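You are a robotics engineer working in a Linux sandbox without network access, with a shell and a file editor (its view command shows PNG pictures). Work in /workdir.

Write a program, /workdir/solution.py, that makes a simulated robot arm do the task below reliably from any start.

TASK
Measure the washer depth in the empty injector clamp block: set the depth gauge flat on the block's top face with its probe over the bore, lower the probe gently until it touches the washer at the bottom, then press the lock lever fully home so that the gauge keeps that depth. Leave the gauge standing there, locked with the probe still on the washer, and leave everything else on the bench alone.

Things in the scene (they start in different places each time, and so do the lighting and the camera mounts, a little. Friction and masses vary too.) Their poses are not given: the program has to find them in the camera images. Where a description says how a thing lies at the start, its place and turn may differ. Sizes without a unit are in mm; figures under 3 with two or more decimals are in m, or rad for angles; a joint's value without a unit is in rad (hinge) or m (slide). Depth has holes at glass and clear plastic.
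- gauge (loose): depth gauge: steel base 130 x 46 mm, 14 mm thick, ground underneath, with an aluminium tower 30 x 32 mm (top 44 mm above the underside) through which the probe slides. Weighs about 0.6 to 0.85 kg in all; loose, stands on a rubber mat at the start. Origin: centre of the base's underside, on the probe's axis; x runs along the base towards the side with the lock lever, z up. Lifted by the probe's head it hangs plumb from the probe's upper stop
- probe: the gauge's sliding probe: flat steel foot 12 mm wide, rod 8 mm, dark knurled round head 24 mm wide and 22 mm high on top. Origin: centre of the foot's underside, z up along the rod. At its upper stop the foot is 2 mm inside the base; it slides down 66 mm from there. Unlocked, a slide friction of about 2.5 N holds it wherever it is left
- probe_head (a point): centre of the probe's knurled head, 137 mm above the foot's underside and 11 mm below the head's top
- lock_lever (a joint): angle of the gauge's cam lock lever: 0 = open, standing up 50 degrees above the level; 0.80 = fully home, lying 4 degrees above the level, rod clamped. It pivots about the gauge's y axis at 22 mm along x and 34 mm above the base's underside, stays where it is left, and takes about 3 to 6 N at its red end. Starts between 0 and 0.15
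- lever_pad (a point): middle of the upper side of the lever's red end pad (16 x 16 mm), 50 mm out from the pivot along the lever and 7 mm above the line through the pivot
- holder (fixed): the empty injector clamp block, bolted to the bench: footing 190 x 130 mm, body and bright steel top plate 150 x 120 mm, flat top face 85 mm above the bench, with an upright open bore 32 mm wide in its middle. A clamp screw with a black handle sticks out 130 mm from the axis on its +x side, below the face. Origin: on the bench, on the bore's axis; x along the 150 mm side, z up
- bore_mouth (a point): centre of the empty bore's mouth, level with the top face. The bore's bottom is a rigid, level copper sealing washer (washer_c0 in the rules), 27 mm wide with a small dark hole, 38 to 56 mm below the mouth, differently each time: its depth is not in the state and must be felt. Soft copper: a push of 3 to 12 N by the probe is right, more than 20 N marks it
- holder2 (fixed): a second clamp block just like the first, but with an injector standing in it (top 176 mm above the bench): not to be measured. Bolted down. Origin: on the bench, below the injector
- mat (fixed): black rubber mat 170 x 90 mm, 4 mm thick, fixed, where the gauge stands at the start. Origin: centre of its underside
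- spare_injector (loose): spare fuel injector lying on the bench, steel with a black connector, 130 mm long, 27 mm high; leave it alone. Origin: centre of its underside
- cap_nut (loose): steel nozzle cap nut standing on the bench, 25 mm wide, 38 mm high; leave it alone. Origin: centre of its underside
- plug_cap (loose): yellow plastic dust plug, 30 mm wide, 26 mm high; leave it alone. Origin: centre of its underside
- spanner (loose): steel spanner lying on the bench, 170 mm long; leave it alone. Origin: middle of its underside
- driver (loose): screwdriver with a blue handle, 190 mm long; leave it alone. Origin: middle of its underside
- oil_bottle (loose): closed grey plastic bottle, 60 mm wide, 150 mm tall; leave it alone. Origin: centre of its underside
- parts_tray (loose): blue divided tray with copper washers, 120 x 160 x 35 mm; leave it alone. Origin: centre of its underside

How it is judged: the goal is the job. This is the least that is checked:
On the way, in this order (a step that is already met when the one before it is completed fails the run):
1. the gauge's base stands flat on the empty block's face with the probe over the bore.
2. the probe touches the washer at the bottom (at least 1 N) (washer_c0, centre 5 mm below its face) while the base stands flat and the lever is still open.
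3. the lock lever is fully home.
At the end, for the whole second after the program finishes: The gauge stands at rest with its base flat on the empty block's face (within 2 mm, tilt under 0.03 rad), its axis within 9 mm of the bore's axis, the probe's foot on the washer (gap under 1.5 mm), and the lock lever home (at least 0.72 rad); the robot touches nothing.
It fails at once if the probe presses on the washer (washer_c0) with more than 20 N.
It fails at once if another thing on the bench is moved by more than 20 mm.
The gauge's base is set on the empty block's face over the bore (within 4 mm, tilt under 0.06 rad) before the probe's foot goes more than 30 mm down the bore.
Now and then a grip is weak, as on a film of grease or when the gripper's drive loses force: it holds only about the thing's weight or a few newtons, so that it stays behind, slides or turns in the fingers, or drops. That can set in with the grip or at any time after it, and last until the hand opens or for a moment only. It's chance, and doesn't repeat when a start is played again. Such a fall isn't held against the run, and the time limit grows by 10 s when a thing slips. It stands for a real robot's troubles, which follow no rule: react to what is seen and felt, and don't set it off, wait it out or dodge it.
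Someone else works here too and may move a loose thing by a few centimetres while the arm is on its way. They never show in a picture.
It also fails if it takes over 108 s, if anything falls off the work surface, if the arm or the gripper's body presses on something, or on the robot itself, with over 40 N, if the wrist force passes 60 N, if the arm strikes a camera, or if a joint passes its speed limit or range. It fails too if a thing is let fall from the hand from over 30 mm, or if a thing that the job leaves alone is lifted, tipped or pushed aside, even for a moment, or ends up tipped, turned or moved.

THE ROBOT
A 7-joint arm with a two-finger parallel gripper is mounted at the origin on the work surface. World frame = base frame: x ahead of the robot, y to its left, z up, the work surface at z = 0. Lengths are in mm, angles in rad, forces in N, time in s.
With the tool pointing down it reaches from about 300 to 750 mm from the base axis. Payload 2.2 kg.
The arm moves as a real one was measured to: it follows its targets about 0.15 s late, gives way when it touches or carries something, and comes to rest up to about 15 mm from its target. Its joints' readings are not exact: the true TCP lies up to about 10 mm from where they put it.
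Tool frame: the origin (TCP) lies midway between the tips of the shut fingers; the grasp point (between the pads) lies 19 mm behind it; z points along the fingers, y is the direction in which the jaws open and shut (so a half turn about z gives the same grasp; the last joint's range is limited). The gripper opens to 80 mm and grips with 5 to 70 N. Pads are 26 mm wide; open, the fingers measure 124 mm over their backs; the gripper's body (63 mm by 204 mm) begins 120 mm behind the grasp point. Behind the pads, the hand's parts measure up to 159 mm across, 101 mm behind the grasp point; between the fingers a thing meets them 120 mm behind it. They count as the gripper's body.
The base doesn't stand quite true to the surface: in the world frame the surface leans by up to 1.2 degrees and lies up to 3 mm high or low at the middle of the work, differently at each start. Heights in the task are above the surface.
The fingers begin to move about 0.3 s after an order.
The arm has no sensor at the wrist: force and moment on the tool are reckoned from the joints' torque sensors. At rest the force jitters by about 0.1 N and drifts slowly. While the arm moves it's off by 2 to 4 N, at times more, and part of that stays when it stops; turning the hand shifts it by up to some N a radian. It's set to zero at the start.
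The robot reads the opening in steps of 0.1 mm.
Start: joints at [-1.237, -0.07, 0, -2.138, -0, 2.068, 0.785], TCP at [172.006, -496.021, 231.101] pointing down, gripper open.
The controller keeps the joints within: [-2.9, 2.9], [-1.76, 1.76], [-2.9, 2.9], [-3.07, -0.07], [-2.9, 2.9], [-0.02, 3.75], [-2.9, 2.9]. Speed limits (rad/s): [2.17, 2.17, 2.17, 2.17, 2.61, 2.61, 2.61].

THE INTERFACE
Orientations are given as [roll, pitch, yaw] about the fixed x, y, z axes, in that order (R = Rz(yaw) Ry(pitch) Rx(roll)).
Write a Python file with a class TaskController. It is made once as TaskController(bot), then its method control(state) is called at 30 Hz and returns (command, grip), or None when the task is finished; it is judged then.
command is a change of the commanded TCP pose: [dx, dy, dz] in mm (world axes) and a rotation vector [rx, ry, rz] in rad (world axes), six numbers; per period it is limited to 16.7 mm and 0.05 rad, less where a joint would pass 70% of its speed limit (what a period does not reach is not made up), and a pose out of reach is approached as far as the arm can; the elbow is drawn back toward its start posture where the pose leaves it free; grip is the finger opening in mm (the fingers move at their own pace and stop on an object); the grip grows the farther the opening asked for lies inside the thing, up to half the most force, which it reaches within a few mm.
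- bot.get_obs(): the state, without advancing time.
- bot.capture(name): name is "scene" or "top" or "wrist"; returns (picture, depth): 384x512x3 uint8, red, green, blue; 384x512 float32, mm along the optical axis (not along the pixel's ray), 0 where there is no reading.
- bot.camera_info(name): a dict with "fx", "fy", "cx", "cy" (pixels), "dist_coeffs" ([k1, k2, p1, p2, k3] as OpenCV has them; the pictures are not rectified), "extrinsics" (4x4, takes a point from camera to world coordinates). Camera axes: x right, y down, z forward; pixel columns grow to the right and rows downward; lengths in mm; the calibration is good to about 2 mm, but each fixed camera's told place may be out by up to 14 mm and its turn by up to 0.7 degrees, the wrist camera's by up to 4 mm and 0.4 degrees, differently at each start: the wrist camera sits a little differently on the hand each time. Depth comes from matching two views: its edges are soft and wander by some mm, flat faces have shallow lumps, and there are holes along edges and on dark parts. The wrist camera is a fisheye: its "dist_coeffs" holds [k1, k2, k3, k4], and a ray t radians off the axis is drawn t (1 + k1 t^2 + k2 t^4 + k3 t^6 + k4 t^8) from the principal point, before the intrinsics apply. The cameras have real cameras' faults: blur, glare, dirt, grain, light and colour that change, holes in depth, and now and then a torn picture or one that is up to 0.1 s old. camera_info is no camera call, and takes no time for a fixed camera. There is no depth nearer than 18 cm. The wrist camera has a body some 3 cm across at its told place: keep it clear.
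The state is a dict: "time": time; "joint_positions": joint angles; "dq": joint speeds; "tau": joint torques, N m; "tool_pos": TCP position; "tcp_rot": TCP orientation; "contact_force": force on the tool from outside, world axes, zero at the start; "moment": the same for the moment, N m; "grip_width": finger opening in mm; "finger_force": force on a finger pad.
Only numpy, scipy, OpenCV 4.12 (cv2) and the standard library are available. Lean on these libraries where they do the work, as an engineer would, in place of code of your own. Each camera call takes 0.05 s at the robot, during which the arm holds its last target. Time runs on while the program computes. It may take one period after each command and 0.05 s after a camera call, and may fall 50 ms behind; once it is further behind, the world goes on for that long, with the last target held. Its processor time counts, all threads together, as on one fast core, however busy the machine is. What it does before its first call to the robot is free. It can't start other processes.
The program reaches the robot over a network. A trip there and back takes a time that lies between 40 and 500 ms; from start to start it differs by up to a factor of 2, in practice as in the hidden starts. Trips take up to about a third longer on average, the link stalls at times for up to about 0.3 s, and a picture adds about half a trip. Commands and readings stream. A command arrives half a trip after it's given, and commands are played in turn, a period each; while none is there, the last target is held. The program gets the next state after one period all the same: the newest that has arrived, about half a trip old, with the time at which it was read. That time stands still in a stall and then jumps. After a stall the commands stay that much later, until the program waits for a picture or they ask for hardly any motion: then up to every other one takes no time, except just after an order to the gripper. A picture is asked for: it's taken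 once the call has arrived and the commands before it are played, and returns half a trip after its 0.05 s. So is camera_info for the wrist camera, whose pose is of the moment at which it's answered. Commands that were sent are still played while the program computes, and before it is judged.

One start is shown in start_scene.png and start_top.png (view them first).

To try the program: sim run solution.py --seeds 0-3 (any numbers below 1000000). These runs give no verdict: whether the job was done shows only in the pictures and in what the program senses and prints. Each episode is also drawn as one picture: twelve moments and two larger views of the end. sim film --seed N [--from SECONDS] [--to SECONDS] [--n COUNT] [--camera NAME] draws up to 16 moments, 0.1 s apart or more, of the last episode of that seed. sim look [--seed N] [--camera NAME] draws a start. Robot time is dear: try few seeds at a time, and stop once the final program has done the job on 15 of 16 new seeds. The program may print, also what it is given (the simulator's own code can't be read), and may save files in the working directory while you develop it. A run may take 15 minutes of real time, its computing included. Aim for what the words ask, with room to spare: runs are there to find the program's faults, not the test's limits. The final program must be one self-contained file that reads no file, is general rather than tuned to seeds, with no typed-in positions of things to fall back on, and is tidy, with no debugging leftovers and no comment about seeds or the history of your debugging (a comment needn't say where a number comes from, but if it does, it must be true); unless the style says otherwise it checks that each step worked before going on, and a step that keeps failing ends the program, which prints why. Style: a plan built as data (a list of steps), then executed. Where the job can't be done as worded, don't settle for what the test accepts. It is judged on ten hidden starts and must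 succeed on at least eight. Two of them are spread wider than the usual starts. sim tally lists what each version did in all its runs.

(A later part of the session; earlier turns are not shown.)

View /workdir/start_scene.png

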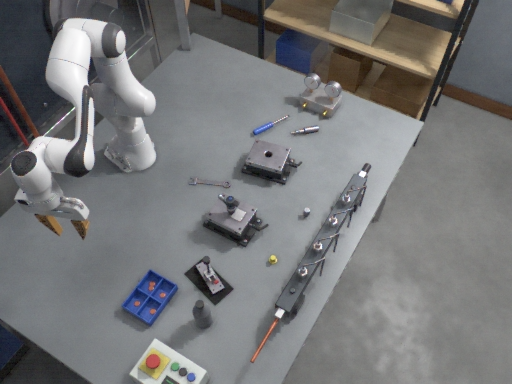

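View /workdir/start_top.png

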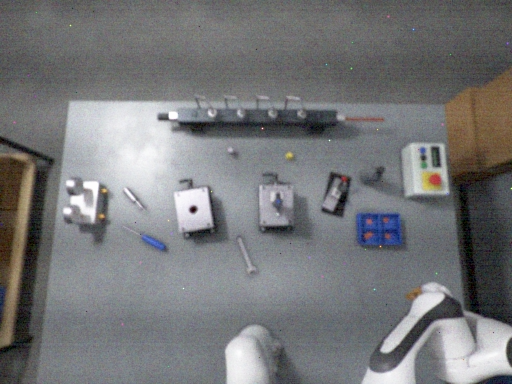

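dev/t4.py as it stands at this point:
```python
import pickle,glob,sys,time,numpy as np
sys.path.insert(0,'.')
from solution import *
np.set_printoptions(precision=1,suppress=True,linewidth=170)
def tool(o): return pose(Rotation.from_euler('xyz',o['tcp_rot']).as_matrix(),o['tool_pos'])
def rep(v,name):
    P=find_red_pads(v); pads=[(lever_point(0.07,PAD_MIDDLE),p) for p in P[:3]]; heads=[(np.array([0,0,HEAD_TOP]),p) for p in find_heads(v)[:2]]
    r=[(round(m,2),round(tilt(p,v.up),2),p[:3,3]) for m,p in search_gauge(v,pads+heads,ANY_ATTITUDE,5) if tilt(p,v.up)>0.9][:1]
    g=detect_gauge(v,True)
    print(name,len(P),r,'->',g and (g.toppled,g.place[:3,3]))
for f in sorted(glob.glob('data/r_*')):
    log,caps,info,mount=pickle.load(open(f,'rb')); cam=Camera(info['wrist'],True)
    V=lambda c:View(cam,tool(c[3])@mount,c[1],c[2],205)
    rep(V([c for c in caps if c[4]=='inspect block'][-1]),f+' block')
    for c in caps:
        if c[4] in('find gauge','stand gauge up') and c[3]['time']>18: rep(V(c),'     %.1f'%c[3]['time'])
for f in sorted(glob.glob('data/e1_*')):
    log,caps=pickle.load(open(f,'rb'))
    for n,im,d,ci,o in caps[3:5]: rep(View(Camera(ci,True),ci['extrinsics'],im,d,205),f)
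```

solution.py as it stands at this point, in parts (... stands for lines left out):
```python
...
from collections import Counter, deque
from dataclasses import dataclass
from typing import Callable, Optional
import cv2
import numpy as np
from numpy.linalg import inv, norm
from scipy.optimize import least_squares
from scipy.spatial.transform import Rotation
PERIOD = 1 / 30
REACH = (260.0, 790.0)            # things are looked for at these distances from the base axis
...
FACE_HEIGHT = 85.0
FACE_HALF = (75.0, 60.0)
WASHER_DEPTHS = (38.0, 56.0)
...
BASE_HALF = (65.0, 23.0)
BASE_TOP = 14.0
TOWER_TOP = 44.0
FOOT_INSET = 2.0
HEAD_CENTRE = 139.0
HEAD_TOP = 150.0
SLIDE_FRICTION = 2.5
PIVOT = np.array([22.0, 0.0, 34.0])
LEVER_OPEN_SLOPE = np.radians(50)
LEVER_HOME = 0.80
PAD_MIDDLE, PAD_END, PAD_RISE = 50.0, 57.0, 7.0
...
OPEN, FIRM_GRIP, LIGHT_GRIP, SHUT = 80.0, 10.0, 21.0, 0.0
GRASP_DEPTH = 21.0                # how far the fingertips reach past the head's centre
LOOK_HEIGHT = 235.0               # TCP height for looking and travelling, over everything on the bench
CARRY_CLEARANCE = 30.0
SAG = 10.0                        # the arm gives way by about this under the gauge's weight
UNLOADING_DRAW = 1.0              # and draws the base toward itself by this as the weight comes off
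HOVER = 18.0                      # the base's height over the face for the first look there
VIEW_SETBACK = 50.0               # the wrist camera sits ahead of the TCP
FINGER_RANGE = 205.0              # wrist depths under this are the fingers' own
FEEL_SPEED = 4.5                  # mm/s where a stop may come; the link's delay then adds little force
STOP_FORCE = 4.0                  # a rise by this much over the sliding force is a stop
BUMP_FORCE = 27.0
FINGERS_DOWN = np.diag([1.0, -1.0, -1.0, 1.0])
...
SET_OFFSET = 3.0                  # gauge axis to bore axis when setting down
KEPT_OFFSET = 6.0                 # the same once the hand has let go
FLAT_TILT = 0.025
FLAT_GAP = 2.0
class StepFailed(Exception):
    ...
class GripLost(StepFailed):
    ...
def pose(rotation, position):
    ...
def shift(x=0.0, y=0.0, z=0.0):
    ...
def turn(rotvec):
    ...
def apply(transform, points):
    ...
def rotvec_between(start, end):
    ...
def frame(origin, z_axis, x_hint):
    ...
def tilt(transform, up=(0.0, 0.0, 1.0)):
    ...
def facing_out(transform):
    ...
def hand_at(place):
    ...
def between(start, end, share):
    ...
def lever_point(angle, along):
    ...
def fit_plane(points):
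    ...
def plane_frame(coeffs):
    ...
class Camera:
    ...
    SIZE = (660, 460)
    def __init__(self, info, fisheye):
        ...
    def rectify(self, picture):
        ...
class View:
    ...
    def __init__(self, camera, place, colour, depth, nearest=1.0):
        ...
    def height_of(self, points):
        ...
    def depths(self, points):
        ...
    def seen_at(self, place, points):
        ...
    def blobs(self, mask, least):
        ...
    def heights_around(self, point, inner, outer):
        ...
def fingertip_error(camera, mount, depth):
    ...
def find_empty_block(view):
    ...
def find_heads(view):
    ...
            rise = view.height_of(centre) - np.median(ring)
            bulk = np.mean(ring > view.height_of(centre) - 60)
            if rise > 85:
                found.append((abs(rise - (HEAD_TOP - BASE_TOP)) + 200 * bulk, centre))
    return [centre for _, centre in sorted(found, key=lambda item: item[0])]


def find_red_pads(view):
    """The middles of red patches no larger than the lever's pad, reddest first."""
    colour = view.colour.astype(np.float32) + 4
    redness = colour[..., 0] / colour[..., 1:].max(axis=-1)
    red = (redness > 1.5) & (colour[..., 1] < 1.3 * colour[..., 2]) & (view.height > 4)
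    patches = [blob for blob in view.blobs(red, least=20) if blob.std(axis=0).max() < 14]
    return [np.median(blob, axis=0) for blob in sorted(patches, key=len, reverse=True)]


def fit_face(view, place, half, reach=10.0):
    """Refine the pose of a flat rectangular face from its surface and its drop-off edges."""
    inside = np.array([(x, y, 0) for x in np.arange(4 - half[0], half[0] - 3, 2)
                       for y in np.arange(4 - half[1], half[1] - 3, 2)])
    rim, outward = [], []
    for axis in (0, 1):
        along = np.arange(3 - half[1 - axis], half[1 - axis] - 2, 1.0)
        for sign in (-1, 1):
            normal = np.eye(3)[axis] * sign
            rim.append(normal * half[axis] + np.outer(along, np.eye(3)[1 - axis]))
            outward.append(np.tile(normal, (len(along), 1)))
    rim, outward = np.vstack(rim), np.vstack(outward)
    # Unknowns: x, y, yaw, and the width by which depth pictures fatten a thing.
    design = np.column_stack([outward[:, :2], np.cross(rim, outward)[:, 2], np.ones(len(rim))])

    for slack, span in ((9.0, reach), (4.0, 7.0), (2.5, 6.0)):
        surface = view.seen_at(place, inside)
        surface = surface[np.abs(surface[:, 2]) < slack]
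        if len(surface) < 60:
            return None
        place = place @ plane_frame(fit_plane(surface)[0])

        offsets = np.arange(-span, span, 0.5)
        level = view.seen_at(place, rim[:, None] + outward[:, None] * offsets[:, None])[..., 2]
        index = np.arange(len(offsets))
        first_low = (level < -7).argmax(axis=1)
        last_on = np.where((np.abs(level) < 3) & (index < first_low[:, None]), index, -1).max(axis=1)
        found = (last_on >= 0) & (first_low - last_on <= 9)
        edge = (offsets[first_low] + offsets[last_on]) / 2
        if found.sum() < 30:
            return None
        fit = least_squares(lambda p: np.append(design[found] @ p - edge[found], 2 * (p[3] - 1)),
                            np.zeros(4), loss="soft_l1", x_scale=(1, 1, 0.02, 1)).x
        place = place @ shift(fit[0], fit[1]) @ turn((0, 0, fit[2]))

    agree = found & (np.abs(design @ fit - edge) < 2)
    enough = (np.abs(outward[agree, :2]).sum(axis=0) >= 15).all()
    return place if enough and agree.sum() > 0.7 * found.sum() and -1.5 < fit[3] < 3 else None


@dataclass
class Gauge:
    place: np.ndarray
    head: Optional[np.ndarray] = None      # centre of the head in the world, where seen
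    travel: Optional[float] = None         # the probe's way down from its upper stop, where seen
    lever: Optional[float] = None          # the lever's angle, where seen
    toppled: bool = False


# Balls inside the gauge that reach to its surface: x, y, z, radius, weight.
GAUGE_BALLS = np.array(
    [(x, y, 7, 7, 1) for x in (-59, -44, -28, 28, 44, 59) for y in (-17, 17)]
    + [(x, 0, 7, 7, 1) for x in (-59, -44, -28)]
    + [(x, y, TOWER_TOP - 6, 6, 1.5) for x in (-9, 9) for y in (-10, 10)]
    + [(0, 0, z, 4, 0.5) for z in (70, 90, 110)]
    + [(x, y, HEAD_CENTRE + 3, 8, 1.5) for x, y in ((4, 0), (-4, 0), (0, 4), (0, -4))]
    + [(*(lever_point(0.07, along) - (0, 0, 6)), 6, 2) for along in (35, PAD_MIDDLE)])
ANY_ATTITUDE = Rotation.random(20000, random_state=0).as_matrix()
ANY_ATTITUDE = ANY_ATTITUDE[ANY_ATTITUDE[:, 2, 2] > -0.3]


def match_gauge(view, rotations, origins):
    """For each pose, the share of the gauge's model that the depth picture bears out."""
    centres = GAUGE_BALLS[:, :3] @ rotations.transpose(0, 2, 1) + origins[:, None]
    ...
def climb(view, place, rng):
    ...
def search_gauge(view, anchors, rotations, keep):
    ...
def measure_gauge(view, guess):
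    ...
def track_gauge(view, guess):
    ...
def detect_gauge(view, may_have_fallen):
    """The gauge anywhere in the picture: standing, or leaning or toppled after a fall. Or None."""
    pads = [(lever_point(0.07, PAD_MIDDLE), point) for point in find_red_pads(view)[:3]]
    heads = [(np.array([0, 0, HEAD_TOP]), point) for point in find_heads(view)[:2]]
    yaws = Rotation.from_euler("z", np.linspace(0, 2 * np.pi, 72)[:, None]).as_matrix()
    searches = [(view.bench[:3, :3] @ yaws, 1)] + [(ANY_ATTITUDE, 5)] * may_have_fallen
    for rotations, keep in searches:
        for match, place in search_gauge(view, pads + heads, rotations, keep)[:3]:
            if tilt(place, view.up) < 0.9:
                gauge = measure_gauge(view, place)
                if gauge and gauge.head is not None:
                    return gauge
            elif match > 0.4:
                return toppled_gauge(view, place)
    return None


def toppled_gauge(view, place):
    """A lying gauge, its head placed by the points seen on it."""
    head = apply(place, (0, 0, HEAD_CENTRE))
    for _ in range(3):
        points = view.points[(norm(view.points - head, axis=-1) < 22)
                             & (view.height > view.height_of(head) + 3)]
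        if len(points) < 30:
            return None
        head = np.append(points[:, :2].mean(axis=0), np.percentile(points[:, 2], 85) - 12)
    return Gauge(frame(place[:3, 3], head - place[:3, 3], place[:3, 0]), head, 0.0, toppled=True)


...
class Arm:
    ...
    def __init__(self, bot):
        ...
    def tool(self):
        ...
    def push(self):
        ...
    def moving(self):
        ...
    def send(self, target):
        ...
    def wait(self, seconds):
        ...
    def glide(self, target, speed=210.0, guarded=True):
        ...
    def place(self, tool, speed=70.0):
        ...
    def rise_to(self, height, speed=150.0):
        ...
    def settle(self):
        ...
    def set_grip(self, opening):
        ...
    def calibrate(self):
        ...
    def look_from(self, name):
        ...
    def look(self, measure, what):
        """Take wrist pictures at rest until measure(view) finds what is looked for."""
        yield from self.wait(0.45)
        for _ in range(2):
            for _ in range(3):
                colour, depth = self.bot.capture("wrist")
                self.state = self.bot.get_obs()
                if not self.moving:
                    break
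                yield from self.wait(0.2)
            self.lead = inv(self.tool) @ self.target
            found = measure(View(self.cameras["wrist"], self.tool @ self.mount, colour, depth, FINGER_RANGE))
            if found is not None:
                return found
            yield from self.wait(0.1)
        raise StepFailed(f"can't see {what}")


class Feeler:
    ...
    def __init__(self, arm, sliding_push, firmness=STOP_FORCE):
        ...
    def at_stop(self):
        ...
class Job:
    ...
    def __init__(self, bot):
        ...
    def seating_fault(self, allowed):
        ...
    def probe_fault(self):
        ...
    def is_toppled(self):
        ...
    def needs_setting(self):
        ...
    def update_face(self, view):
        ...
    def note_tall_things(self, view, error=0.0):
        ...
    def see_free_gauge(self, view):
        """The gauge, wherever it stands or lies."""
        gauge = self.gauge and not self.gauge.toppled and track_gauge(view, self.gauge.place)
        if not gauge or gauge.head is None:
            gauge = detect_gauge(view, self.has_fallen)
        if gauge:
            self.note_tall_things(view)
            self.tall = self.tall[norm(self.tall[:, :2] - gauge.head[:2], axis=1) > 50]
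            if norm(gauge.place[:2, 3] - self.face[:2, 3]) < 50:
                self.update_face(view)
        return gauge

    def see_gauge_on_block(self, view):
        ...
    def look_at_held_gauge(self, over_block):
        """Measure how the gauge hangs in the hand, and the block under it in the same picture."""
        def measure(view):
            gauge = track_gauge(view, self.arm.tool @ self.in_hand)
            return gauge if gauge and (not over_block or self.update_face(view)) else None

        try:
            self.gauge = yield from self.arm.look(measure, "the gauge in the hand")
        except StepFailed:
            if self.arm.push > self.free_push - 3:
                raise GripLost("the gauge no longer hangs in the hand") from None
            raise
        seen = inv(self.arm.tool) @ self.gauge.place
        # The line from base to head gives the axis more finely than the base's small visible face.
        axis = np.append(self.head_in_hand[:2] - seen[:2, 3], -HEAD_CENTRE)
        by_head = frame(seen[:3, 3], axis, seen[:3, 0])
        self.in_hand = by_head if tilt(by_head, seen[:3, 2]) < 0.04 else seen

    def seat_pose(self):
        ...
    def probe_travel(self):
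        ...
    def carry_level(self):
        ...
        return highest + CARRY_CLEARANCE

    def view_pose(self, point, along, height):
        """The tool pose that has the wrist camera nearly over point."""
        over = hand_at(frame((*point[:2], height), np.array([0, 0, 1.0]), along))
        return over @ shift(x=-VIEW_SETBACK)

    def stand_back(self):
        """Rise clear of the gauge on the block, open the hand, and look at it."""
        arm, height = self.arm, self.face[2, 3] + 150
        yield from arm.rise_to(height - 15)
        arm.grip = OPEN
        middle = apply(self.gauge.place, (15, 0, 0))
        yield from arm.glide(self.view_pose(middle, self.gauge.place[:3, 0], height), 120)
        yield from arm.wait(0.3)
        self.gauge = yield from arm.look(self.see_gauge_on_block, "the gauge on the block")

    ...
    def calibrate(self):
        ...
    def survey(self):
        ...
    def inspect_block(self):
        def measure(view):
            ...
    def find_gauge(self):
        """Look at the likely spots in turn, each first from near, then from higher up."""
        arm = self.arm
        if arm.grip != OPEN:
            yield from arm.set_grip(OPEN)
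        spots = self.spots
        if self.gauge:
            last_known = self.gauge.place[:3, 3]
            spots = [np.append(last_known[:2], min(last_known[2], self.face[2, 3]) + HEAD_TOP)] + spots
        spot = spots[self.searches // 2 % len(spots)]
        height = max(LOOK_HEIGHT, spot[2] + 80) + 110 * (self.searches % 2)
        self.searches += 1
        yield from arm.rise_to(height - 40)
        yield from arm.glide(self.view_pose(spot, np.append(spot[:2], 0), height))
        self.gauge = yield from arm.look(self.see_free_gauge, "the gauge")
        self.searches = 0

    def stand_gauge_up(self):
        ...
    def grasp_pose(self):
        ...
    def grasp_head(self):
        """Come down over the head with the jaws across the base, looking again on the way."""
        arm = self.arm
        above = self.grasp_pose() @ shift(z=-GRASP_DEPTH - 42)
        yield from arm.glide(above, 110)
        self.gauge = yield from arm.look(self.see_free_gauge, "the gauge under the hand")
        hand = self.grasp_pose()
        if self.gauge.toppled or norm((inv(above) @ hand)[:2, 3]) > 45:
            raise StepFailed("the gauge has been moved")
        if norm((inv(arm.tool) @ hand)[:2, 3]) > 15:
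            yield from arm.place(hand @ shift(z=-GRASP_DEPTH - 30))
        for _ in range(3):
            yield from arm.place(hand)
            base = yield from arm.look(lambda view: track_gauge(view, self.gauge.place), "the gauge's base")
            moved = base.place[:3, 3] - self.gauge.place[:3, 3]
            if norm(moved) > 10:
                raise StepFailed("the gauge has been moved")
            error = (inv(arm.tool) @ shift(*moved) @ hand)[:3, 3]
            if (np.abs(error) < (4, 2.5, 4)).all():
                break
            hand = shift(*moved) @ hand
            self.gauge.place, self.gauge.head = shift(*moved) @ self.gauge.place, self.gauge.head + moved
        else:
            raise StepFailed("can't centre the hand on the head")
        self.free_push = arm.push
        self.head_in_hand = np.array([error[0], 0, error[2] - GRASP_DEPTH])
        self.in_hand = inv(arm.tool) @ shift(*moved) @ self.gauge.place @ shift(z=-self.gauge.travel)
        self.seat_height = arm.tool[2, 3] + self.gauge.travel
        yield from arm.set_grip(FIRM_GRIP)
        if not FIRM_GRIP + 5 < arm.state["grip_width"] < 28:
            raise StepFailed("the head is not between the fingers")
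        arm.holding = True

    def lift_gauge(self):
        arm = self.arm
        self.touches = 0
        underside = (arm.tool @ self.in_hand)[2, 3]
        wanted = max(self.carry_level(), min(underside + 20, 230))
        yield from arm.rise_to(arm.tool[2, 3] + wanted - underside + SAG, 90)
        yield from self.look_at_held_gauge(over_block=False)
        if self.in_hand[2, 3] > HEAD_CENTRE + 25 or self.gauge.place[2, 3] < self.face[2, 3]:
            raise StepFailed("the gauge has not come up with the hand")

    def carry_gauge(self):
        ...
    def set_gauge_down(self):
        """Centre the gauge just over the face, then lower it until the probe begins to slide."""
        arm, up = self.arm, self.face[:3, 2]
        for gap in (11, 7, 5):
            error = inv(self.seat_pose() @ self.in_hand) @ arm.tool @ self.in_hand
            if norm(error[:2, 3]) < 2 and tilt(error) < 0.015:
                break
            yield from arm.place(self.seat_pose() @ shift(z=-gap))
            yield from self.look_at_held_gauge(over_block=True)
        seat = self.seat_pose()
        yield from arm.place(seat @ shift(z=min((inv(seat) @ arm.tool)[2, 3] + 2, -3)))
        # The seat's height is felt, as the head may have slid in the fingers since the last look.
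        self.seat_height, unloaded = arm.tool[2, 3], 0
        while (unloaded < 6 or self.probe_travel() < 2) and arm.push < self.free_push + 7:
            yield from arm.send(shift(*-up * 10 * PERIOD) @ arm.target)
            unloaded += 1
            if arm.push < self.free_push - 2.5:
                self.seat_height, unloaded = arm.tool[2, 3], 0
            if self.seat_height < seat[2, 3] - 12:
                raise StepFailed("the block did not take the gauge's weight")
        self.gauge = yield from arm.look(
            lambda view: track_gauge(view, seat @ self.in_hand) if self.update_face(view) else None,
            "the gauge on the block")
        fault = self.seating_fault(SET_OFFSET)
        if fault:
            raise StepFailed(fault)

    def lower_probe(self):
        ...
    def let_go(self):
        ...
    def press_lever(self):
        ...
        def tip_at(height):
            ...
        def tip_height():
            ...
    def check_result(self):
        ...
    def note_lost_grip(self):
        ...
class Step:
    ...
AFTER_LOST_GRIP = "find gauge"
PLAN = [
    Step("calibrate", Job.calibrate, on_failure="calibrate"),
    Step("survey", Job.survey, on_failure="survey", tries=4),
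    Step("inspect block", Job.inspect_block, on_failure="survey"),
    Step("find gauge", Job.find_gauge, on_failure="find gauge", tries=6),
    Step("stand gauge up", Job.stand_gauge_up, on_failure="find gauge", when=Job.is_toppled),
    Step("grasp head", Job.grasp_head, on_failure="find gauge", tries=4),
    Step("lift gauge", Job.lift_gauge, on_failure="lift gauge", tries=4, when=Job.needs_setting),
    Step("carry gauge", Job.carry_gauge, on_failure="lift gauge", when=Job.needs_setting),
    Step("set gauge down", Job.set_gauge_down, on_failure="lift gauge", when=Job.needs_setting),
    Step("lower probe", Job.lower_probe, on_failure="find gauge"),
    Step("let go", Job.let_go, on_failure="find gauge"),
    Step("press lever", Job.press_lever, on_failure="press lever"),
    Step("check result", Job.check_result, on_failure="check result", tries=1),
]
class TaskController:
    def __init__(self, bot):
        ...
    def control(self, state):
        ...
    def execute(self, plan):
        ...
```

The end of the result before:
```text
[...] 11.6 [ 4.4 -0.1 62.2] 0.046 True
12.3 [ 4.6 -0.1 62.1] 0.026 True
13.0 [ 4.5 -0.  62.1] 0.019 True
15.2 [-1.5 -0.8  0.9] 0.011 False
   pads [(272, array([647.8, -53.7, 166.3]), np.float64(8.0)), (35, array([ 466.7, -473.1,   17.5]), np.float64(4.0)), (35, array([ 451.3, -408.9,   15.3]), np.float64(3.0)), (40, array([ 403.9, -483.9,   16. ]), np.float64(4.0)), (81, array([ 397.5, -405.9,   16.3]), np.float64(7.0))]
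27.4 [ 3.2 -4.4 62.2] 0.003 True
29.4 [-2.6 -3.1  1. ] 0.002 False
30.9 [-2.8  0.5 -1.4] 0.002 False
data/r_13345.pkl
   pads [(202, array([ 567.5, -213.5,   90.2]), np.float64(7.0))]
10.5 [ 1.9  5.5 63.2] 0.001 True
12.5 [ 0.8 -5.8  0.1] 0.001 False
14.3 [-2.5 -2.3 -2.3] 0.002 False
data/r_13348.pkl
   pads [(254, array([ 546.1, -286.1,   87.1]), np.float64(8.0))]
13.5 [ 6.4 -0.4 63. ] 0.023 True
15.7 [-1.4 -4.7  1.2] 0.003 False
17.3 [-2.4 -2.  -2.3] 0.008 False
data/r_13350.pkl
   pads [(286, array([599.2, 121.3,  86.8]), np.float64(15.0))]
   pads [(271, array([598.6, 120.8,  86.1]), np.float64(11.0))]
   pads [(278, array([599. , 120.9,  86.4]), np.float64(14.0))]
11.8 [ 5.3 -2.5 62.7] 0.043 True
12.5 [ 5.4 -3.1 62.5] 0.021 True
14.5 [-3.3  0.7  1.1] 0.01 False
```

```bash
cd /workdir; python3 - <<'EOF'
s=open('solution.py').read()
def rep(a,b):
    global s
    assert s.count(a)==1,a
    s=s.replace(a,b)
def cut(a,b,new):
    global s
    i=s.index(a); j=s.index(b,i); s=s[:i]+new+s[j:]
cut("def find_red_pads(","def fit_face(",'''def find_red_pads(view):
    """The middles of red patches no larger than the lever's pad, the most compact first."""
    colour = view.colour.astype(np.float32) + 4
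    redness = colour[..., 0] / colour[..., 1:].max(axis=-1)
    red = (redness > 1.5) & (colour[..., 1] < 1.3 * colour[..., 2]) & (view.height > 4)
    found = []
    for blob in view.blobs(red, least=25):
        middle = np.median(blob, axis=0)
        spread = np.median(norm(blob - middle, axis=1))
        if spread < 12:
            found.append((spread / np.sqrt(len(blob)), middle))
    return [middle for _, middle in sorted(found, key=lambda item: item[0])]


''')
rep('''ANY_ATTITUDE = Rotation.random''','''UPRIGHT = Rotation.from_euler("z", np.linspace(0, 2 * np.pi, 72)[:, None]).as_matrix()
ON_ITS_SIDE = np.vstack([UPRIGHT @ turn((roll, 0, 0))[:3, :3] for roll in (-1.63, 1.63)])
ANY_ATTITUDE = Rotation.random''')
cut("    yaws = Rotation.from_euler","    for rotations, keep in searches",'''    searches = [(UPRIGHT, 1)] + [(ON_ITS_SIDE, 3), (ANY_ATTITUDE, 5)] * may_have_fallen
''')
rep("elif match > 0.4:","elif match > 0.53:")
rep('''            self.tall = self.tall[norm(self.tall[:, :2] - gauge.head[:2], axis=1) > 50]
''','''            own = (np.abs(apply(inv(gauge.place), self.tall)[:, :2]) < (80, 45)).all(axis=1)
            self.tall = self.tall[~own]
''')
rep('''        seen = inv(self.arm.tool) @ self.gauge.place
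''','''        seen = inv(self.arm.tool) @ self.gauge.place
        if seen[2, 3] > HEAD_TOP + 3:
            raise GripLost("the gauge has stayed behind")
''')
rep("if self.in_hand[2, 3] > HEAD_CENTRE + 25 or self.gauge.place[2, 3] < self.face[2, 3]:","if self.gauge.place[2, 3] < self.face[2, 3]:")
cut('''        """The tool pose that has the wrist camera nearly over point."""''',"    def stand_back",'''        """The tool pose that has the wrist camera nearly over point, as far as the arm reaches."""
        tool = hand_at(frame((*point[:2], height), np.array([0, 0, 1.0]), along)) @ shift(x=-VIEW_SETBACK)
        tool[:2, 3] *= min(1.0, (750 - 0.6 * (height - 200)) / norm(tool[:2, 3]))
        return tool

''')
cut("        spots = self.spots\n","        spot = spots[",'''        spots = self.spots
        if self.gauge:
            spots = [np.append(self.gauge.place[:2, 3], self.face[2, 3] + HEAD_TOP)] + spots
''')
rep("        yield from arm.rise_to(height - 40)\n","        yield from arm.rise_to(height - 30)\n")
rep("        yield from arm.glide(above, 110)\n","        yield from arm.glide(above @ shift(z=-35))\n        yield from arm.glide(above, 110)\n")
rep("        for _ in range(3):\n            yield from arm.place(hand)\n","        for _ in range(4):\n            yield from arm.place(hand)\n")
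rep("< (4, 2.5, 4)","< (4.5, 3, 4)")
cut("        for gap in (11, 7, 5):","        seat = self.seat_pose()\n        yield from arm.place(seat @",'''        for gap in (10, 7, 5):
            yield from arm.place(self.seat_pose() @ shift(z=-gap))
            yield from self.look_at_held_gauge(over_block=True)
            error = inv(self.seat_pose() @ self.in_hand) @ arm.tool @ self.in_hand
            if norm(error[:2, 3]) < 2 and tilt(error) < 0.015:
                break
''')
open('solution.py','w').write(s)
EOF
OMP_NUM_THREADS=1 python3 dev/t4.py | sed 's/np.float64//;s/array//g' | grep -E "True|^  "; sed -n '/^# -.* moving/,$p' solution.py
```

```text
     22.9 1 [] -> (False, ([622.9, 233.4,  15.7]))
     23.4 2 [((0.72), 1.63, ([535.7,  61.1,  27.9]))] -> (True, ([537.5,  60.4,  28.1]))
     41.2 3 [((0.6), 1.62, ([552. ,  54.5,  27.9]))] -> (True, ([548.3,  56.3,  26.2]))
     43.1 3 [((0.66), 1.62, ([553.6,  54.9,  27.7]))] -> (True, ([553.5,  54.5,  28.1]))
     62.3 4 [((0.63), 1.62, ([567.9,  54.6,  27.4]))] -> (True, ([567.4,  54.5,  28.2]))
     64.3 2 [((0.63), 1.64, ([569.7,  54.9,  27.5]))] -> (True, ([569.5,  54.7,  27.5]))
     82.6 1 [((0.08), 0.97, ([436.8, -71.2, 150.1]))] -> (False, ([577.3,  78.1,   3.9]))
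     23.4 2 [((0.76), 1.62, ([539.9,  60. ,  26.9]))] -> (True, ([540.2,  60. ,  27.5]))
     41.4 3 [((0.41), 1.59, ([446.8, 152. ,  82.4]))] -> (False, ([543.5,  39.7,   4. ]))
     30.5 2 [((0.21), 1.48, ([565.4,  28.4,  72.6]))] -> (True, ([666.2, 143.1,  30.8]))
     31.4 2 [((0.25), 1.44, ([708. ,   9.4,  72.1]))] -> (True, ([665.2, 143.6,  34.2]))
     34.1 2 [((0.72), 1.64, ([670.7, 141.1,  34.7]))] -> (True, ([670.4, 141.1,  31.7]))
     51.5 1 [((0.09), 1.49, ([501.2, 281.6, 192.2]))] -> (False, ([676.4, 169.3,  10. ]))
     25.5 5 [((0.35), 1.61, ([ 403.3, -324.9,   28. ]))] -> (False, ([597. , -43.5,  90.5]))
# ---------------------------------------------------------------------------- moving

class Arm:
    """The robot. Its motions are generators that yield one (command, grip) per period."""

    def __init__(self, bot):
        self.bot, self.state = bot, bot.get_obs()
        self.target = self.tool
        self.lead = np.eye(4)          # the target as seen from the tool when the arm last rested
        self.grip, self.holding = OPEN, False
        self.cameras, self.mount, self.trip = {}, None, 0.0

    @property
    def tool(self):
        return pose(Rotation.from_euler("xyz", self.state["tcp_rot"]).as_matrix(), self.state["tool_pos"])

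    @property
    def push(self):
        """The upward force on the tool."""
        return self.state["contact_force"][2]

    @property
    def moving(self):
        return np.abs(self.state["dq"]).max() > 0.025

    def send(self, target):
        command = np.append(target[:3, 3] - self.target[:3, 3], rotvec_between(self.target, target))
        self.target = target
        yield command, self.grip
        if self.holding and self.state["grip_width"] < FIRM_GRIP + 5:
            raise GripLost("the gauge slipped out of the fingers")

    def wait(self, seconds):
        for _ in range(round(seconds / PERIOD)):
            yield from self.send(self.target)

    def glide(self, target, speed=210.0, guarded=True):
        """Move the target smoothly, at this mean speed."""
        start = self.target
        seconds = max(norm(target[:3, 3] - start[:3, 3]) / speed, norm(rotvec_between(start, target)) / 0.65)
        for u in np.linspace(0, 1, round(np.hypot(seconds, 0.6) / PERIOD))[1:]:
            yield from self.send(between(start, target, u ** 3 * (10 - 15 * u + 6 * u * u)))
            if guarded and norm(self.state["contact_force"]) > BUMP_FORCE:
                yield from self.glide(self.tool, guarded=False)
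                raise StepFailed("the hand ran into something")

    def place(self, tool, speed=70.0):
        """Move the tool a short way, allowing for how far it last rested from its target."""
        yield from self.glide(tool @ self.lead, speed)

    def rise_to(self, height, speed=150.0):
        if height > self.target[2, 3]:
            yield from self.glide(shift(z=height - self.target[2, 3]) @ self.target, speed, guarded=False)

    def settle(self):
        """Wait until the readings show the arm at rest after its last command."""
        yield from self.wait(1.2 * self.trip + 0.35)
        for _ in range(30):
            if not self.moving:
                break
            yield from self.wait(PERIOD)
        self.lead = inv(self.tool) @ self.target

    def set_grip(self, opening):
        """Order an opening and wait until the fingers have stopped."""
        self.grip, self.holding = opening, False
        yield from self.wait(1.2 * self.trip + 0.4)
        for _ in range(15):
            before = self.state
            yield from self.wait(0.2)
            if self.state["time"] > before["time"] + 0.1 and (
                    abs(self.state["grip_width"] - before["grip_width"]) < 0.4):
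                break

    def calibrate(self):
        """Time the link, and correct the wrist camera's told mount by the open fingertips."""
        start = self.bot.get_obs()["time"]
        info = self.bot.camera_info("wrist")
        self.state = self.bot.get_obs()
        self.trip = min(max(self.state["time"] - start, 0.1), 0.6)
        self.cameras["wrist"] = Camera(info, fisheye=True)
        self.mount = inv(self.tool) @ info["extrinsics"]
        error = fingertip_error(self.cameras["wrist"], self.mount, self.bot.capture("wrist")[1])
        if error is None or norm(error) > 8:
            raise StepFailed("the fingertips are not where the wrist camera should see them")
        self.mount = shift(*-error) @ self.mount

    def look_from(self, name):
        info = self.bot.camera_info(name)
        return View(Camera(info, fisheye=False), np.asarray(info["extrinsics"]), *self.bot.capture(name))

    def look(self, measure, what):
        """Take wrist pictures at rest until measure(view) finds what is looked for."""
        yield from self.wait(0.45)
        for _ in range(2):
            for _ in range(3):
                colour, depth = self.bot.capture("wrist")
                self.state = self.bot.get_obs()
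                if not self.moving:
                    break
                yield from self.wait(0.2)
            self.lead = inv(self.tool) @ self.target
            found = measure(View(self.cameras["wrist"], self.tool @ self.mount, colour, depth, FINGER_RANGE))
            if found is not None:
                return found
            yield from self.wait(0.1)
        raise StepFailed(f"can't see {what}")


class Feeler:
    """Tells a hard stop from sliding: the force climbs while the hand no longer advances."""

    def __init__(self, arm, sliding_push, firmness=STOP_FORCE):
        self.arm, self.sliding_push, self.firmness = arm, sliding_push, firmness
        self.history = deque(maxlen=300)

    def at_stop(self):
        """To be asked once in each period of a downward push."""
        self.history.append((self.arm.state["time"], self.arm.state["tool_pos"][2], self.arm.push))
        time, height, push = np.array(self.history).T
        just_before = (height > height[-1] + 1.5) & (height < height[-1] + 6)
        if just_before.any():
            self.sliding_push = np.median(push[just_before])
        rise = push[-3:].mean() - self.sliding_push
        earlier = height[time < time[-1] - 0.4]
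        stalled = len(earlier) > 0 and earlier[-1] - height[-1] < 0.2 * FEEL_SPEED
        return rise > self.firmness + (0 if stalled else 2.5)


# ---------------------------------------------------------------------------- the job

class Job:
    """What is known about the bench, and the actions that the plan is made of."""

    def __init__(self, bot):
        self.arm = Arm(bot)
        self.face = None               # pose of the empty block's top face, at the bore's mouth
        self.washer_seen = None        # the washer's depth as pictured, to cross-check the felt one
        self.gauge = None
        self.spots = []                # where to look for the gauge
        self.tall = np.empty((0, 3))   # points of things that stand higher than the block
        self.in_hand = None            # the gauge in the tool frame, the probe at its upper stop
        self.head_in_hand = None
        self.seat_height = None        # the TCP's height with the base standing and the probe up
        self.free_push = 0.0           # the force reading with nothing in the hand
        self.touches = 0               # how often the washer has been felt since the gauge was set
        self.has_fallen = False
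        self.overview = None
        self.surveys = self.searches = self.presses = 0

    # ------------------------------------------------------------ conditions and measurements

    def seating_fault(self, allowed):
        """What keeps the gauge from standing flat over the bore, or None."""
        on_face = inv(self.face) @ self.gauge.place
        if norm(on_face[:2, 3]) > allowed:
            return f"the gauge is {norm(on_face[:2, 3]):.1f} mm off the bore"
        if abs(on_face[2, 3]) > FLAT_GAP or tilt(on_face) > FLAT_TILT:
            return f"the base is not flat: gap {on_face[2, 3]:.1f} mm, tilt {tilt(on_face):.3f}"
        return None

    def probe_fault(self):
        """What speaks against the probe's foot being on the washer, or None."""
        depth = self.gauge.travel - FOOT_INSET
        least = WASHER_DEPTHS[0] if self.washer_seen is None or self.touches > 1 else self.washer_seen
        return f"the foot is only {depth:.1f} mm down the bore" if depth < least - 1.5 else None

    def is_toppled(self):
        return self.gauge.toppled

    def needs_setting(self):
        return self.seating_fault(SET_OFFSET) is not None

    def update_face(self, view):
        """Refit the block in this picture; the arm's readings shift it a little from pose to pose."""
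        face = fit_face(view, self.face, FACE_HALF, reach=16)
        if face is not None:
            self.face = face
        return face is not None

    def note_tall_things(self, view, error=0.0):
        tall = (view.in_reach & (view.height > FACE_HEIGHT + 12) & (view.height < 200)).astype(np.uint8)
        solid = cv2.morphologyEx(tall, cv2.MORPH_OPEN, np.ones((4, 4), np.uint8)) & tall
        self.tall = np.vstack([self.tall, view.points[solid > 0][::2] + error])

    def see_free_gauge(self, view):
        """The gauge, wherever it stands or lies."""
        gauge = self.gauge and not self.gauge.toppled and track_gauge(view, self.gauge.place)
        if not gauge or gauge.head is None:
            gauge = detect_gauge(view, self.has_fallen)
        if gauge:
            self.note_tall_things(view)
            own = (np.abs(apply(inv(gauge.place), self.tall)[:, :2]) < (80, 45)).all(axis=1)
            self.tall = self.tall[~own]
            if norm(gauge.place[:2, 3] - self.face[:2, 3]) < 50:
                self.update_face(view)
        return gauge

    def see_gauge_on_block(self, view):
        gauge = self.update_face(view) and track_gauge(view, self.gauge.place)
        return gauge if gauge and gauge.head is not None and gauge.lever is not None else None

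    def look_at_held_gauge(self, over_block):
        """Measure how the gauge hangs in the hand, and the block under it in the same picture."""
        def measure(view):
            gauge = track_gauge(view, self.arm.tool @ self.in_hand)
            return gauge if gauge and (not over_block or self.update_face(view)) else None

        try:
            self.gauge = yield from self.arm.look(measure, "the gauge in the hand")
        except StepFailed:
            if self.arm.push > self.free_push - 3:
                raise GripLost("the gauge no longer hangs in the hand") from None
            raise
        seen = inv(self.arm.tool) @ self.gauge.place
        if seen[2, 3] > HEAD_TOP + 3:
            raise GripLost("the gauge has stayed behind")
        # The line from base to head gives the axis more finely than the base's small visible face.
        axis = np.append(self.head_in_hand[:2] - seen[:2, 3], -HEAD_CENTRE)
        by_head = frame(seen[:3, 3], axis, seen[:3, 0])
        self.in_hand = by_head if tilt(by_head, seen[:3, 2]) < 0.04 else seen

    def seat_pose(self):
        """The tool pose that has the held gauge flat over the bore, along the block."""
        options = [self.face @ turn((0, 0, yaw)) @ inv(self.in_hand) for yaw in (0, np.pi)]
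        seat = max(options, key=lambda tool: tool[:2, 0] @ tool[:2, 3])
        return shift(*seat[:2, 3] / norm(seat[:2, 3]) * UNLOADING_DRAW) @ seat

    def probe_travel(self):
        """How far the hand has come down since the probe was at its upper stop."""
        return self.seat_height - self.arm.state["tool_pos"][2]

    def carry_level(self):
        """The height for the base's underside that clears everything on the way to the block."""
        highest = self.face[2, 3]
        start, end = self.arm.tool @ self.in_hand, self.seat_pose() @ self.in_hand
        for share in np.linspace(0, 1, 15):
            local = apply(inv(between(start, end, share)), self.tall)
            under = (np.abs(local[:, :2]) < np.add(BASE_HALF, 28)).all(axis=1)
            if under.sum() > 8:
                highest = max(highest, np.percentile(self.tall[under, 2], 97))
        return highest + CARRY_CLEARANCE

    def view_pose(self, point, along, height):
        """The tool pose that has the wrist camera nearly over point, as far as the arm reaches."""
        tool = hand_at(frame((*point[:2], height), np.array([0, 0, 1.0]), along)) @ shift(x=-VIEW_SETBACK)
        tool[:2, 3] *= min(1.0, (750 - 0.6 * (height - 200)) / norm(tool[:2, 3]))
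        return tool

    def stand_back(self):
        """Rise clear of the gauge on the block, open the hand, and look at it."""
        arm, height = self.arm, self.face[2, 3] + 150
        yield from arm.rise_to(height - 15)
        arm.grip = OPEN
        middle = apply(self.gauge.place, (15, 0, 0))
        yield from arm.glide(self.view_pose(middle, self.gauge.place[:3, 0], height), 120)
        yield from arm.wait(0.3)
        self.gauge = yield from arm.look(self.see_gauge_on_block, "the gauge on the block")

    # ------------------------------------------------------------ actions

    def calibrate(self):
        yield from self.arm.wait(PERIOD)
        self.arm.calibrate()

    def survey(self):
        yield from self.arm.wait(PERIOD)
        self.surveys += 1
        self.overview = self.arm.look_from("top" if self.surveys % 2 else "scene")
        self.face = find_empty_block(self.overview)
        if self.face is None:
            raise StepFailed("can't see the empty block")
        self.spots = find_heads(self.overview)[:2] + [self.face[:3, 3]]

    def inspect_block(self):
        def measure(view):
            rough = find_empty_block(view)
            face = None if rough is None else fit_face(view, rough, FACE_HALF)
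            return None if face is None else (view, face)

        rough = self.face
        yield from self.arm.glide(self.view_pose(rough[:3, 3], rough[:3, 0], LOOK_HEIGHT))
        view, self.face = yield from self.arm.look(measure, "the empty block's face")
        error = self.face[:3, 3] - rough[:3, 3]
        self.spots = [spot + error for spot in self.spots]
        self.note_tall_things(self.overview, error)
        self.note_tall_things(view)
        points = apply(inv(self.face), view.points[view.height < FACE_HEIGHT - 30])
        bottom = points[norm(points[:, :2], axis=1) < 11, 2]
        if len(bottom) > 80 and bottom.std() < 2.5:
            self.washer_seen = -np.median(bottom)

    def find_gauge(self):
        """Look at the likely spots in turn, each first from near, then from higher up."""
        arm = self.arm
        if arm.grip != OPEN:
            yield from arm.set_grip(OPEN)
        spots = self.spots
        if self.gauge:
            spots = [np.append(self.gauge.place[:2, 3], self.face[2, 3] + HEAD_TOP)] + spots
        spot = spots[self.searches // 2 % len(spots)]
        height = max(LOOK_HEIGHT, spot[2] + 80) + 110 * (self.searches % 2)
        self.searches += 1
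        yield from arm.rise_to(height - 30)
        yield from arm.glide(self.view_pose(spot, np.append(spot[:2], 0), height))
        self.gauge = yield from arm.look(self.see_free_gauge, "the gauge")
        self.searches = 0

    def stand_gauge_up(self):
        """Swing a toppled gauge up until it hangs from a light grip, and set it down where it lay."""
        arm, lying, head = self.arm, self.gauge.place, self.gauge.head
        up = self.face[:3, 2]
        hand = hand_at(frame(head - up * 9, up, lying[:3, 2]))
        yield from arm.glide(pose(hand[:3, :3], (*head[:2], LOOK_HEIGHT)))
        yield from arm.glide(hand @ shift(z=-45), 130)
        yield from arm.settle()
        yield from arm.place(hand)
        yield from arm.set_grip(LIGHT_GRIP)
        free = arm.push
        corners = apply(lying, [(x, y, 0) for x in (-BASE_HALF[0], BASE_HALF[0])
                                for y in (-BASE_HALF[1], BASE_HALF[1])])
        edge = corners[np.argsort(corners[:, 2])[:2]].mean(axis=0)
        swing = Rotation.align_vectors(up, lying[:3, 2])[0].as_rotvec()
        clear = up * (SAG + 20) + lying[:3, 2] * 2.5 * BASE_HALF[1]
        start = arm.target
        for share in np.linspace(0, 1, 100):
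            moved = apply(turn(swing * share), head - edge) + edge - head
            yield from arm.send(shift(*moved + clear * share ** 3) @ start)
        yield from arm.wait(0.8)
        lowest = arm.target[2, 3] - 55
        while arm.push < free - 2.5 and arm.target[2, 3] > lowest:
            yield from arm.send(shift(z=-12 * PERIOD) @ arm.target)
        self.gauge = Gauge(shift(*arm.tool[:3, 3] - up * HEAD_CENTRE))
        yield from self.find_gauge()
        if self.gauge.toppled:
            raise StepFailed("the gauge is still lying down")

    def grasp_pose(self):
        place = self.gauge.place
        axis = self.gauge.head - place[:3, 3]
        return hand_at(frame(self.gauge.head, axis, place[:3, 0])) @ shift(z=GRASP_DEPTH)

    def grasp_head(self):
        """Come down over the head with the jaws across the base, looking again on the way."""
        arm = self.arm
        above = self.grasp_pose() @ shift(z=-GRASP_DEPTH - 42)
        yield from arm.glide(above @ shift(z=-35))
        yield from arm.glide(above, 110)
        self.gauge = yield from arm.look(self.see_free_gauge, "the gauge under the hand")
        hand = self.grasp_pose()
        if self.gauge.toppled or norm((inv(above) @ hand)[:2, 3]) > 45:
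            raise StepFailed("the gauge has been moved")
        if norm((inv(arm.tool) @ hand)[:2, 3]) > 15:
            yield from arm.place(hand @ shift(z=-GRASP_DEPTH - 30))
        for _ in range(4):
            yield from arm.place(hand)
            base = yield from arm.look(lambda view: track_gauge(view, self.gauge.place), "the gauge's base")
            moved = base.place[:3, 3] - self.gauge.place[:3, 3]
            if norm(moved) > 10:
                raise StepFailed("the gauge has been moved")
            error = (inv(arm.tool) @ shift(*moved) @ hand)[:3, 3]
            if (np.abs(error) < (4.5, 3, 4)).all():
                break
            hand = shift(*moved) @ hand
            self.gauge.place, self.gauge.head = shift(*moved) @ self.gauge.place, self.gauge.head + moved
        else:
            raise StepFailed("can't centre the hand on the head")
        self.free_push = arm.push
        self.head_in_hand = np.array([error[0], 0, error[2] - GRASP_DEPTH])
        self.in_hand = inv(arm.tool) @ shift(*moved) @ self.gauge.place @ shift(z=-self.gauge.travel)
        self.seat_height = arm.tool[2, 3] + self.gauge.travel
        yield from arm.set_grip(FIRM_GRIP)
        if not FIRM_GRIP + 5 < arm.state["grip_width"] < 28:
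            raise StepFailed("the head is not between the fingers")
        arm.holding = True

    def lift_gauge(self):
        arm = self.arm
        self.touches = 0
        underside = (arm.tool @ self.in_hand)[2, 3]
        wanted = max(self.carry_level(), min(underside + 20, 230))
        yield from arm.rise_to(arm.tool[2, 3] + wanted - underside + SAG, 90)
        yield from self.look_at_held_gauge(over_block=False)
        if self.gauge.place[2, 3] < self.face[2, 3]:
            raise StepFailed("the gauge has not come up with the hand")

    def carry_gauge(self):
        arm, seat = self.arm, self.seat_pose()
        clear = self.carry_level() - self.face[2, 3]
        yield from arm.rise_to(arm.target[2, 3] + self.carry_level() - self.gauge.place[2, 3] - 3)
        yield from arm.glide(shift(z=clear + SAG) @ seat, 150)
        yield from arm.glide(shift(z=HOVER + SAG) @ seat, 100)
        yield from self.look_at_held_gauge(over_block=True)
        if norm((inv(self.face) @ self.gauge.place)[:2, 3]) > 25:
            raise StepFailed("the gauge is not over the block")

    def set_gauge_down(self):
        """Centre the gauge just over the face, then lower it until the probe begins to slide."""
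        arm, up = self.arm, self.face[:3, 2]
        for gap in (10, 7, 5):
            yield from arm.place(self.seat_pose() @ shift(z=-gap))
            yield from self.look_at_held_gauge(over_block=True)
            error = inv(self.seat_pose() @ self.in_hand) @ arm.tool @ self.in_hand
            if norm(error[:2, 3]) < 2 and tilt(error) < 0.015:
                break
        seat = self.seat_pose()
        yield from arm.place(seat @ shift(z=min((inv(seat) @ arm.tool)[2, 3] + 2, -3)))
        # The seat's height is felt, as the head may have slid in the fingers since the last look.
        self.seat_height, unloaded = arm.tool[2, 3], 0
        while (unloaded < 6 or self.probe_travel() < 2) and arm.push < self.free_push + 7:
            yield from arm.send(shift(*-up * 10 * PERIOD) @ arm.target)
            unloaded += 1
            if arm.push < self.free_push - 2.5:
                self.seat_height, unloaded = arm.tool[2, 3], 0
            if self.seat_height < seat[2, 3] - 12:
                raise StepFailed("the block did not take the gauge's weight")
        self.gauge = yield from arm.look(
            lambda view: track_gauge(view, seat @ self.in_hand) if self.update_face(view) else None,
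            "the gauge on the block")
        fault = self.seating_fault(SET_OFFSET)
        if fault:
            raise StepFailed(fault)

    def lower_probe(self):
        """Push the probe down, slowly wherever the washer may be, until it is felt."""
        arm, up = self.arm, self.face[:3, 2]
        shallowest, deepest = np.add(WASHER_DEPTHS, FOOT_INSET)
        feeler, ordered = Feeler(arm, self.free_push + SLIDE_FRICTION), self.probe_travel()
        while not feeler.at_stop():
            if self.probe_travel() > deepest + 8:
                raise StepFailed("no washer was felt: the fingers may be sliding on the head")
            if arm.push > self.free_push + 13:
                raise StepFailed("the probe is binding")
            step = (12 if ordered < shallowest - 4 else FEEL_SPEED) * PERIOD
            ordered += step
            yield from arm.send(shift(*-up * step) @ arm.target)
        self.touches += 1
        yield from arm.wait(0.3)

    def let_go(self):
        yield from self.arm.set_grip(OPEN)
        yield from self.stand_back()
        fault = self.seating_fault(KEPT_OFFSET - 2) or self.probe_fault()
        if fault:
            raise StepFailed(fault)

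    def press_lever(self):
        """Follow the arc of the pad's end with the shut fingertips, so that the push stays upright."""
        arm, place = self.arm, self.gauge.place
        arc = lever_point(np.linspace(LEVER_HOME, min(self.gauge.lever, LEVER_HOME), 20), PAD_END)
        home, top = arc[0, 2], arc[-1, 2]

        def tip_at(height):
            out = np.interp(height + 4, arc[:, 2], arc[:, 0]) - 3
            return pose(hand_at(place)[:3, :3], apply(place, (out, 0, height)))

        def tip_height():
            return apply(inv(place), arm.state["tool_pos"])[2]

        arm.grip = SHUT
        yield from arm.glide(tip_at(140), 120)
        yield from arm.glide(tip_at(top + 28), 70)
        yield from arm.settle()
        for height in (top + 14, top + 10, top + 8):
            yield from arm.place(tip_at(height))
            yield from arm.settle()
            if norm((inv(arm.tool) @ tip_at(height))[:2, 3]) < 2:
                break
        free, height = arm.push, tip_height()
        feeler = Feeler(arm, free, firmness=STOP_FORCE + 3 * self.presses)
        lead = inv(tip_at(height)) @ arm.target
        self.presses += 1
        while not (feeler.at_stop() and tip_height() < home + 8):
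            if arm.push > free + 17 or tip_height() < home - 10:
                break
            height -= (11 if height > home + 1 else FEEL_SPEED) * PERIOD
            yield from arm.send(tip_at(height) @ lead)
        yield from arm.glide(shift(z=20) @ arm.target, 14, guarded=False)
        yield from self.stand_back()
        if self.gauge.lever < LEVER_HOME - 0.035:
            raise StepFailed(f"the lever stands at only {self.gauge.lever:.2f} rad")

    def check_result(self):
        yield from self.arm.wait(PERIOD)
        fault = self.seating_fault(KEPT_OFFSET) or self.probe_fault()
        if fault:
            raise StepFailed(fault)
        print(f"Done: the gauge is locked at a washer depth of {self.gauge.travel - FOOT_INSET:.1f} mm.")

    def note_lost_grip(self):
        """The gauge is now somewhere under the hand, in any attitude."""
        self.arm.holding, self.has_fallen, self.searches = False, True, 0
        self.gauge = Gauge(self.arm.tool @ self.in_hand)


@dataclass(frozen=True)
class Step:
    name: str
    action: Callable
    on_failure: str                        # the step to go on from after a failure
    tries: int = 3
    when: Optional[Callable] = None        # the step is skipped unless this holds


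AFTER_LOST_GRIP = "find gauge"
PLAN = [
    Step("calibrate", Job.calibrate, on_failure="calibrate"),
    Step("survey", Job.survey, on_failure="survey", tries=4),
    Step("inspect block", Job.inspect_block, on_failure="survey"),
    Step("find gauge", Job.find_gauge, on_failure="find gauge", tries=6),
    Step("stand gauge up", Job.stand_gauge_up, on_failure="find gauge", when=Job.is_toppled),
    Step("grasp head", Job.grasp_head, on_failure="find gauge", tries=4),
    Step("lift gauge", Job.lift_gauge, on_failure="lift gauge", tries=4, when=Job.needs_setting),
    Step("carry gauge", Job.carry_gauge, on_failure="lift gauge", when=Job.needs_setting),
    Step("set gauge down", Job.set_gauge_down, on_failure="lift gauge", when=Job.needs_setting),
    Step("lower probe", Job.lower_probe, on_failure="find gauge"),
    Step("let go", Job.let_go, on_failure="find gauge"),
    Step("press lever", Job.press_lever, on_failure="press lever"),
    Step("check result", Job.check_result, on_failure="check result", tries=1),
]


class TaskController:
    def __init__(self, bot):
        self.job = Job(bot)
        self.commands = self.execute(PLAN)

    def control(self, state):
        self.job.arm.state = state
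        return next(self.commands, None)

    def execute(self, plan):
        names = [step.name for step in plan]
        failures, index = Counter(), 0
        while index < len(plan):
            step = plan[index]
            index += 1
            if step.when and not step.when(self.job):
                continue
            try:
                yield from step.action(self.job)
            except StepFailed as failure:
                failures[step.name] += 1
                print(f"{self.job.arm.state['time']:.1f} s: '{step.name}' failed: {failure}")
                if failures[step.name] >= step.tries:
                    print(f"Stopping: '{step.name}' has used up its {step.tries} tries.")
                    return
                if isinstance(failure, GripLost):
                    self.job.note_lost_grip()
                    index = names.index(AFTER_LOST_GRIP)
                else:
                    index = names.index(step.on_failure)
```

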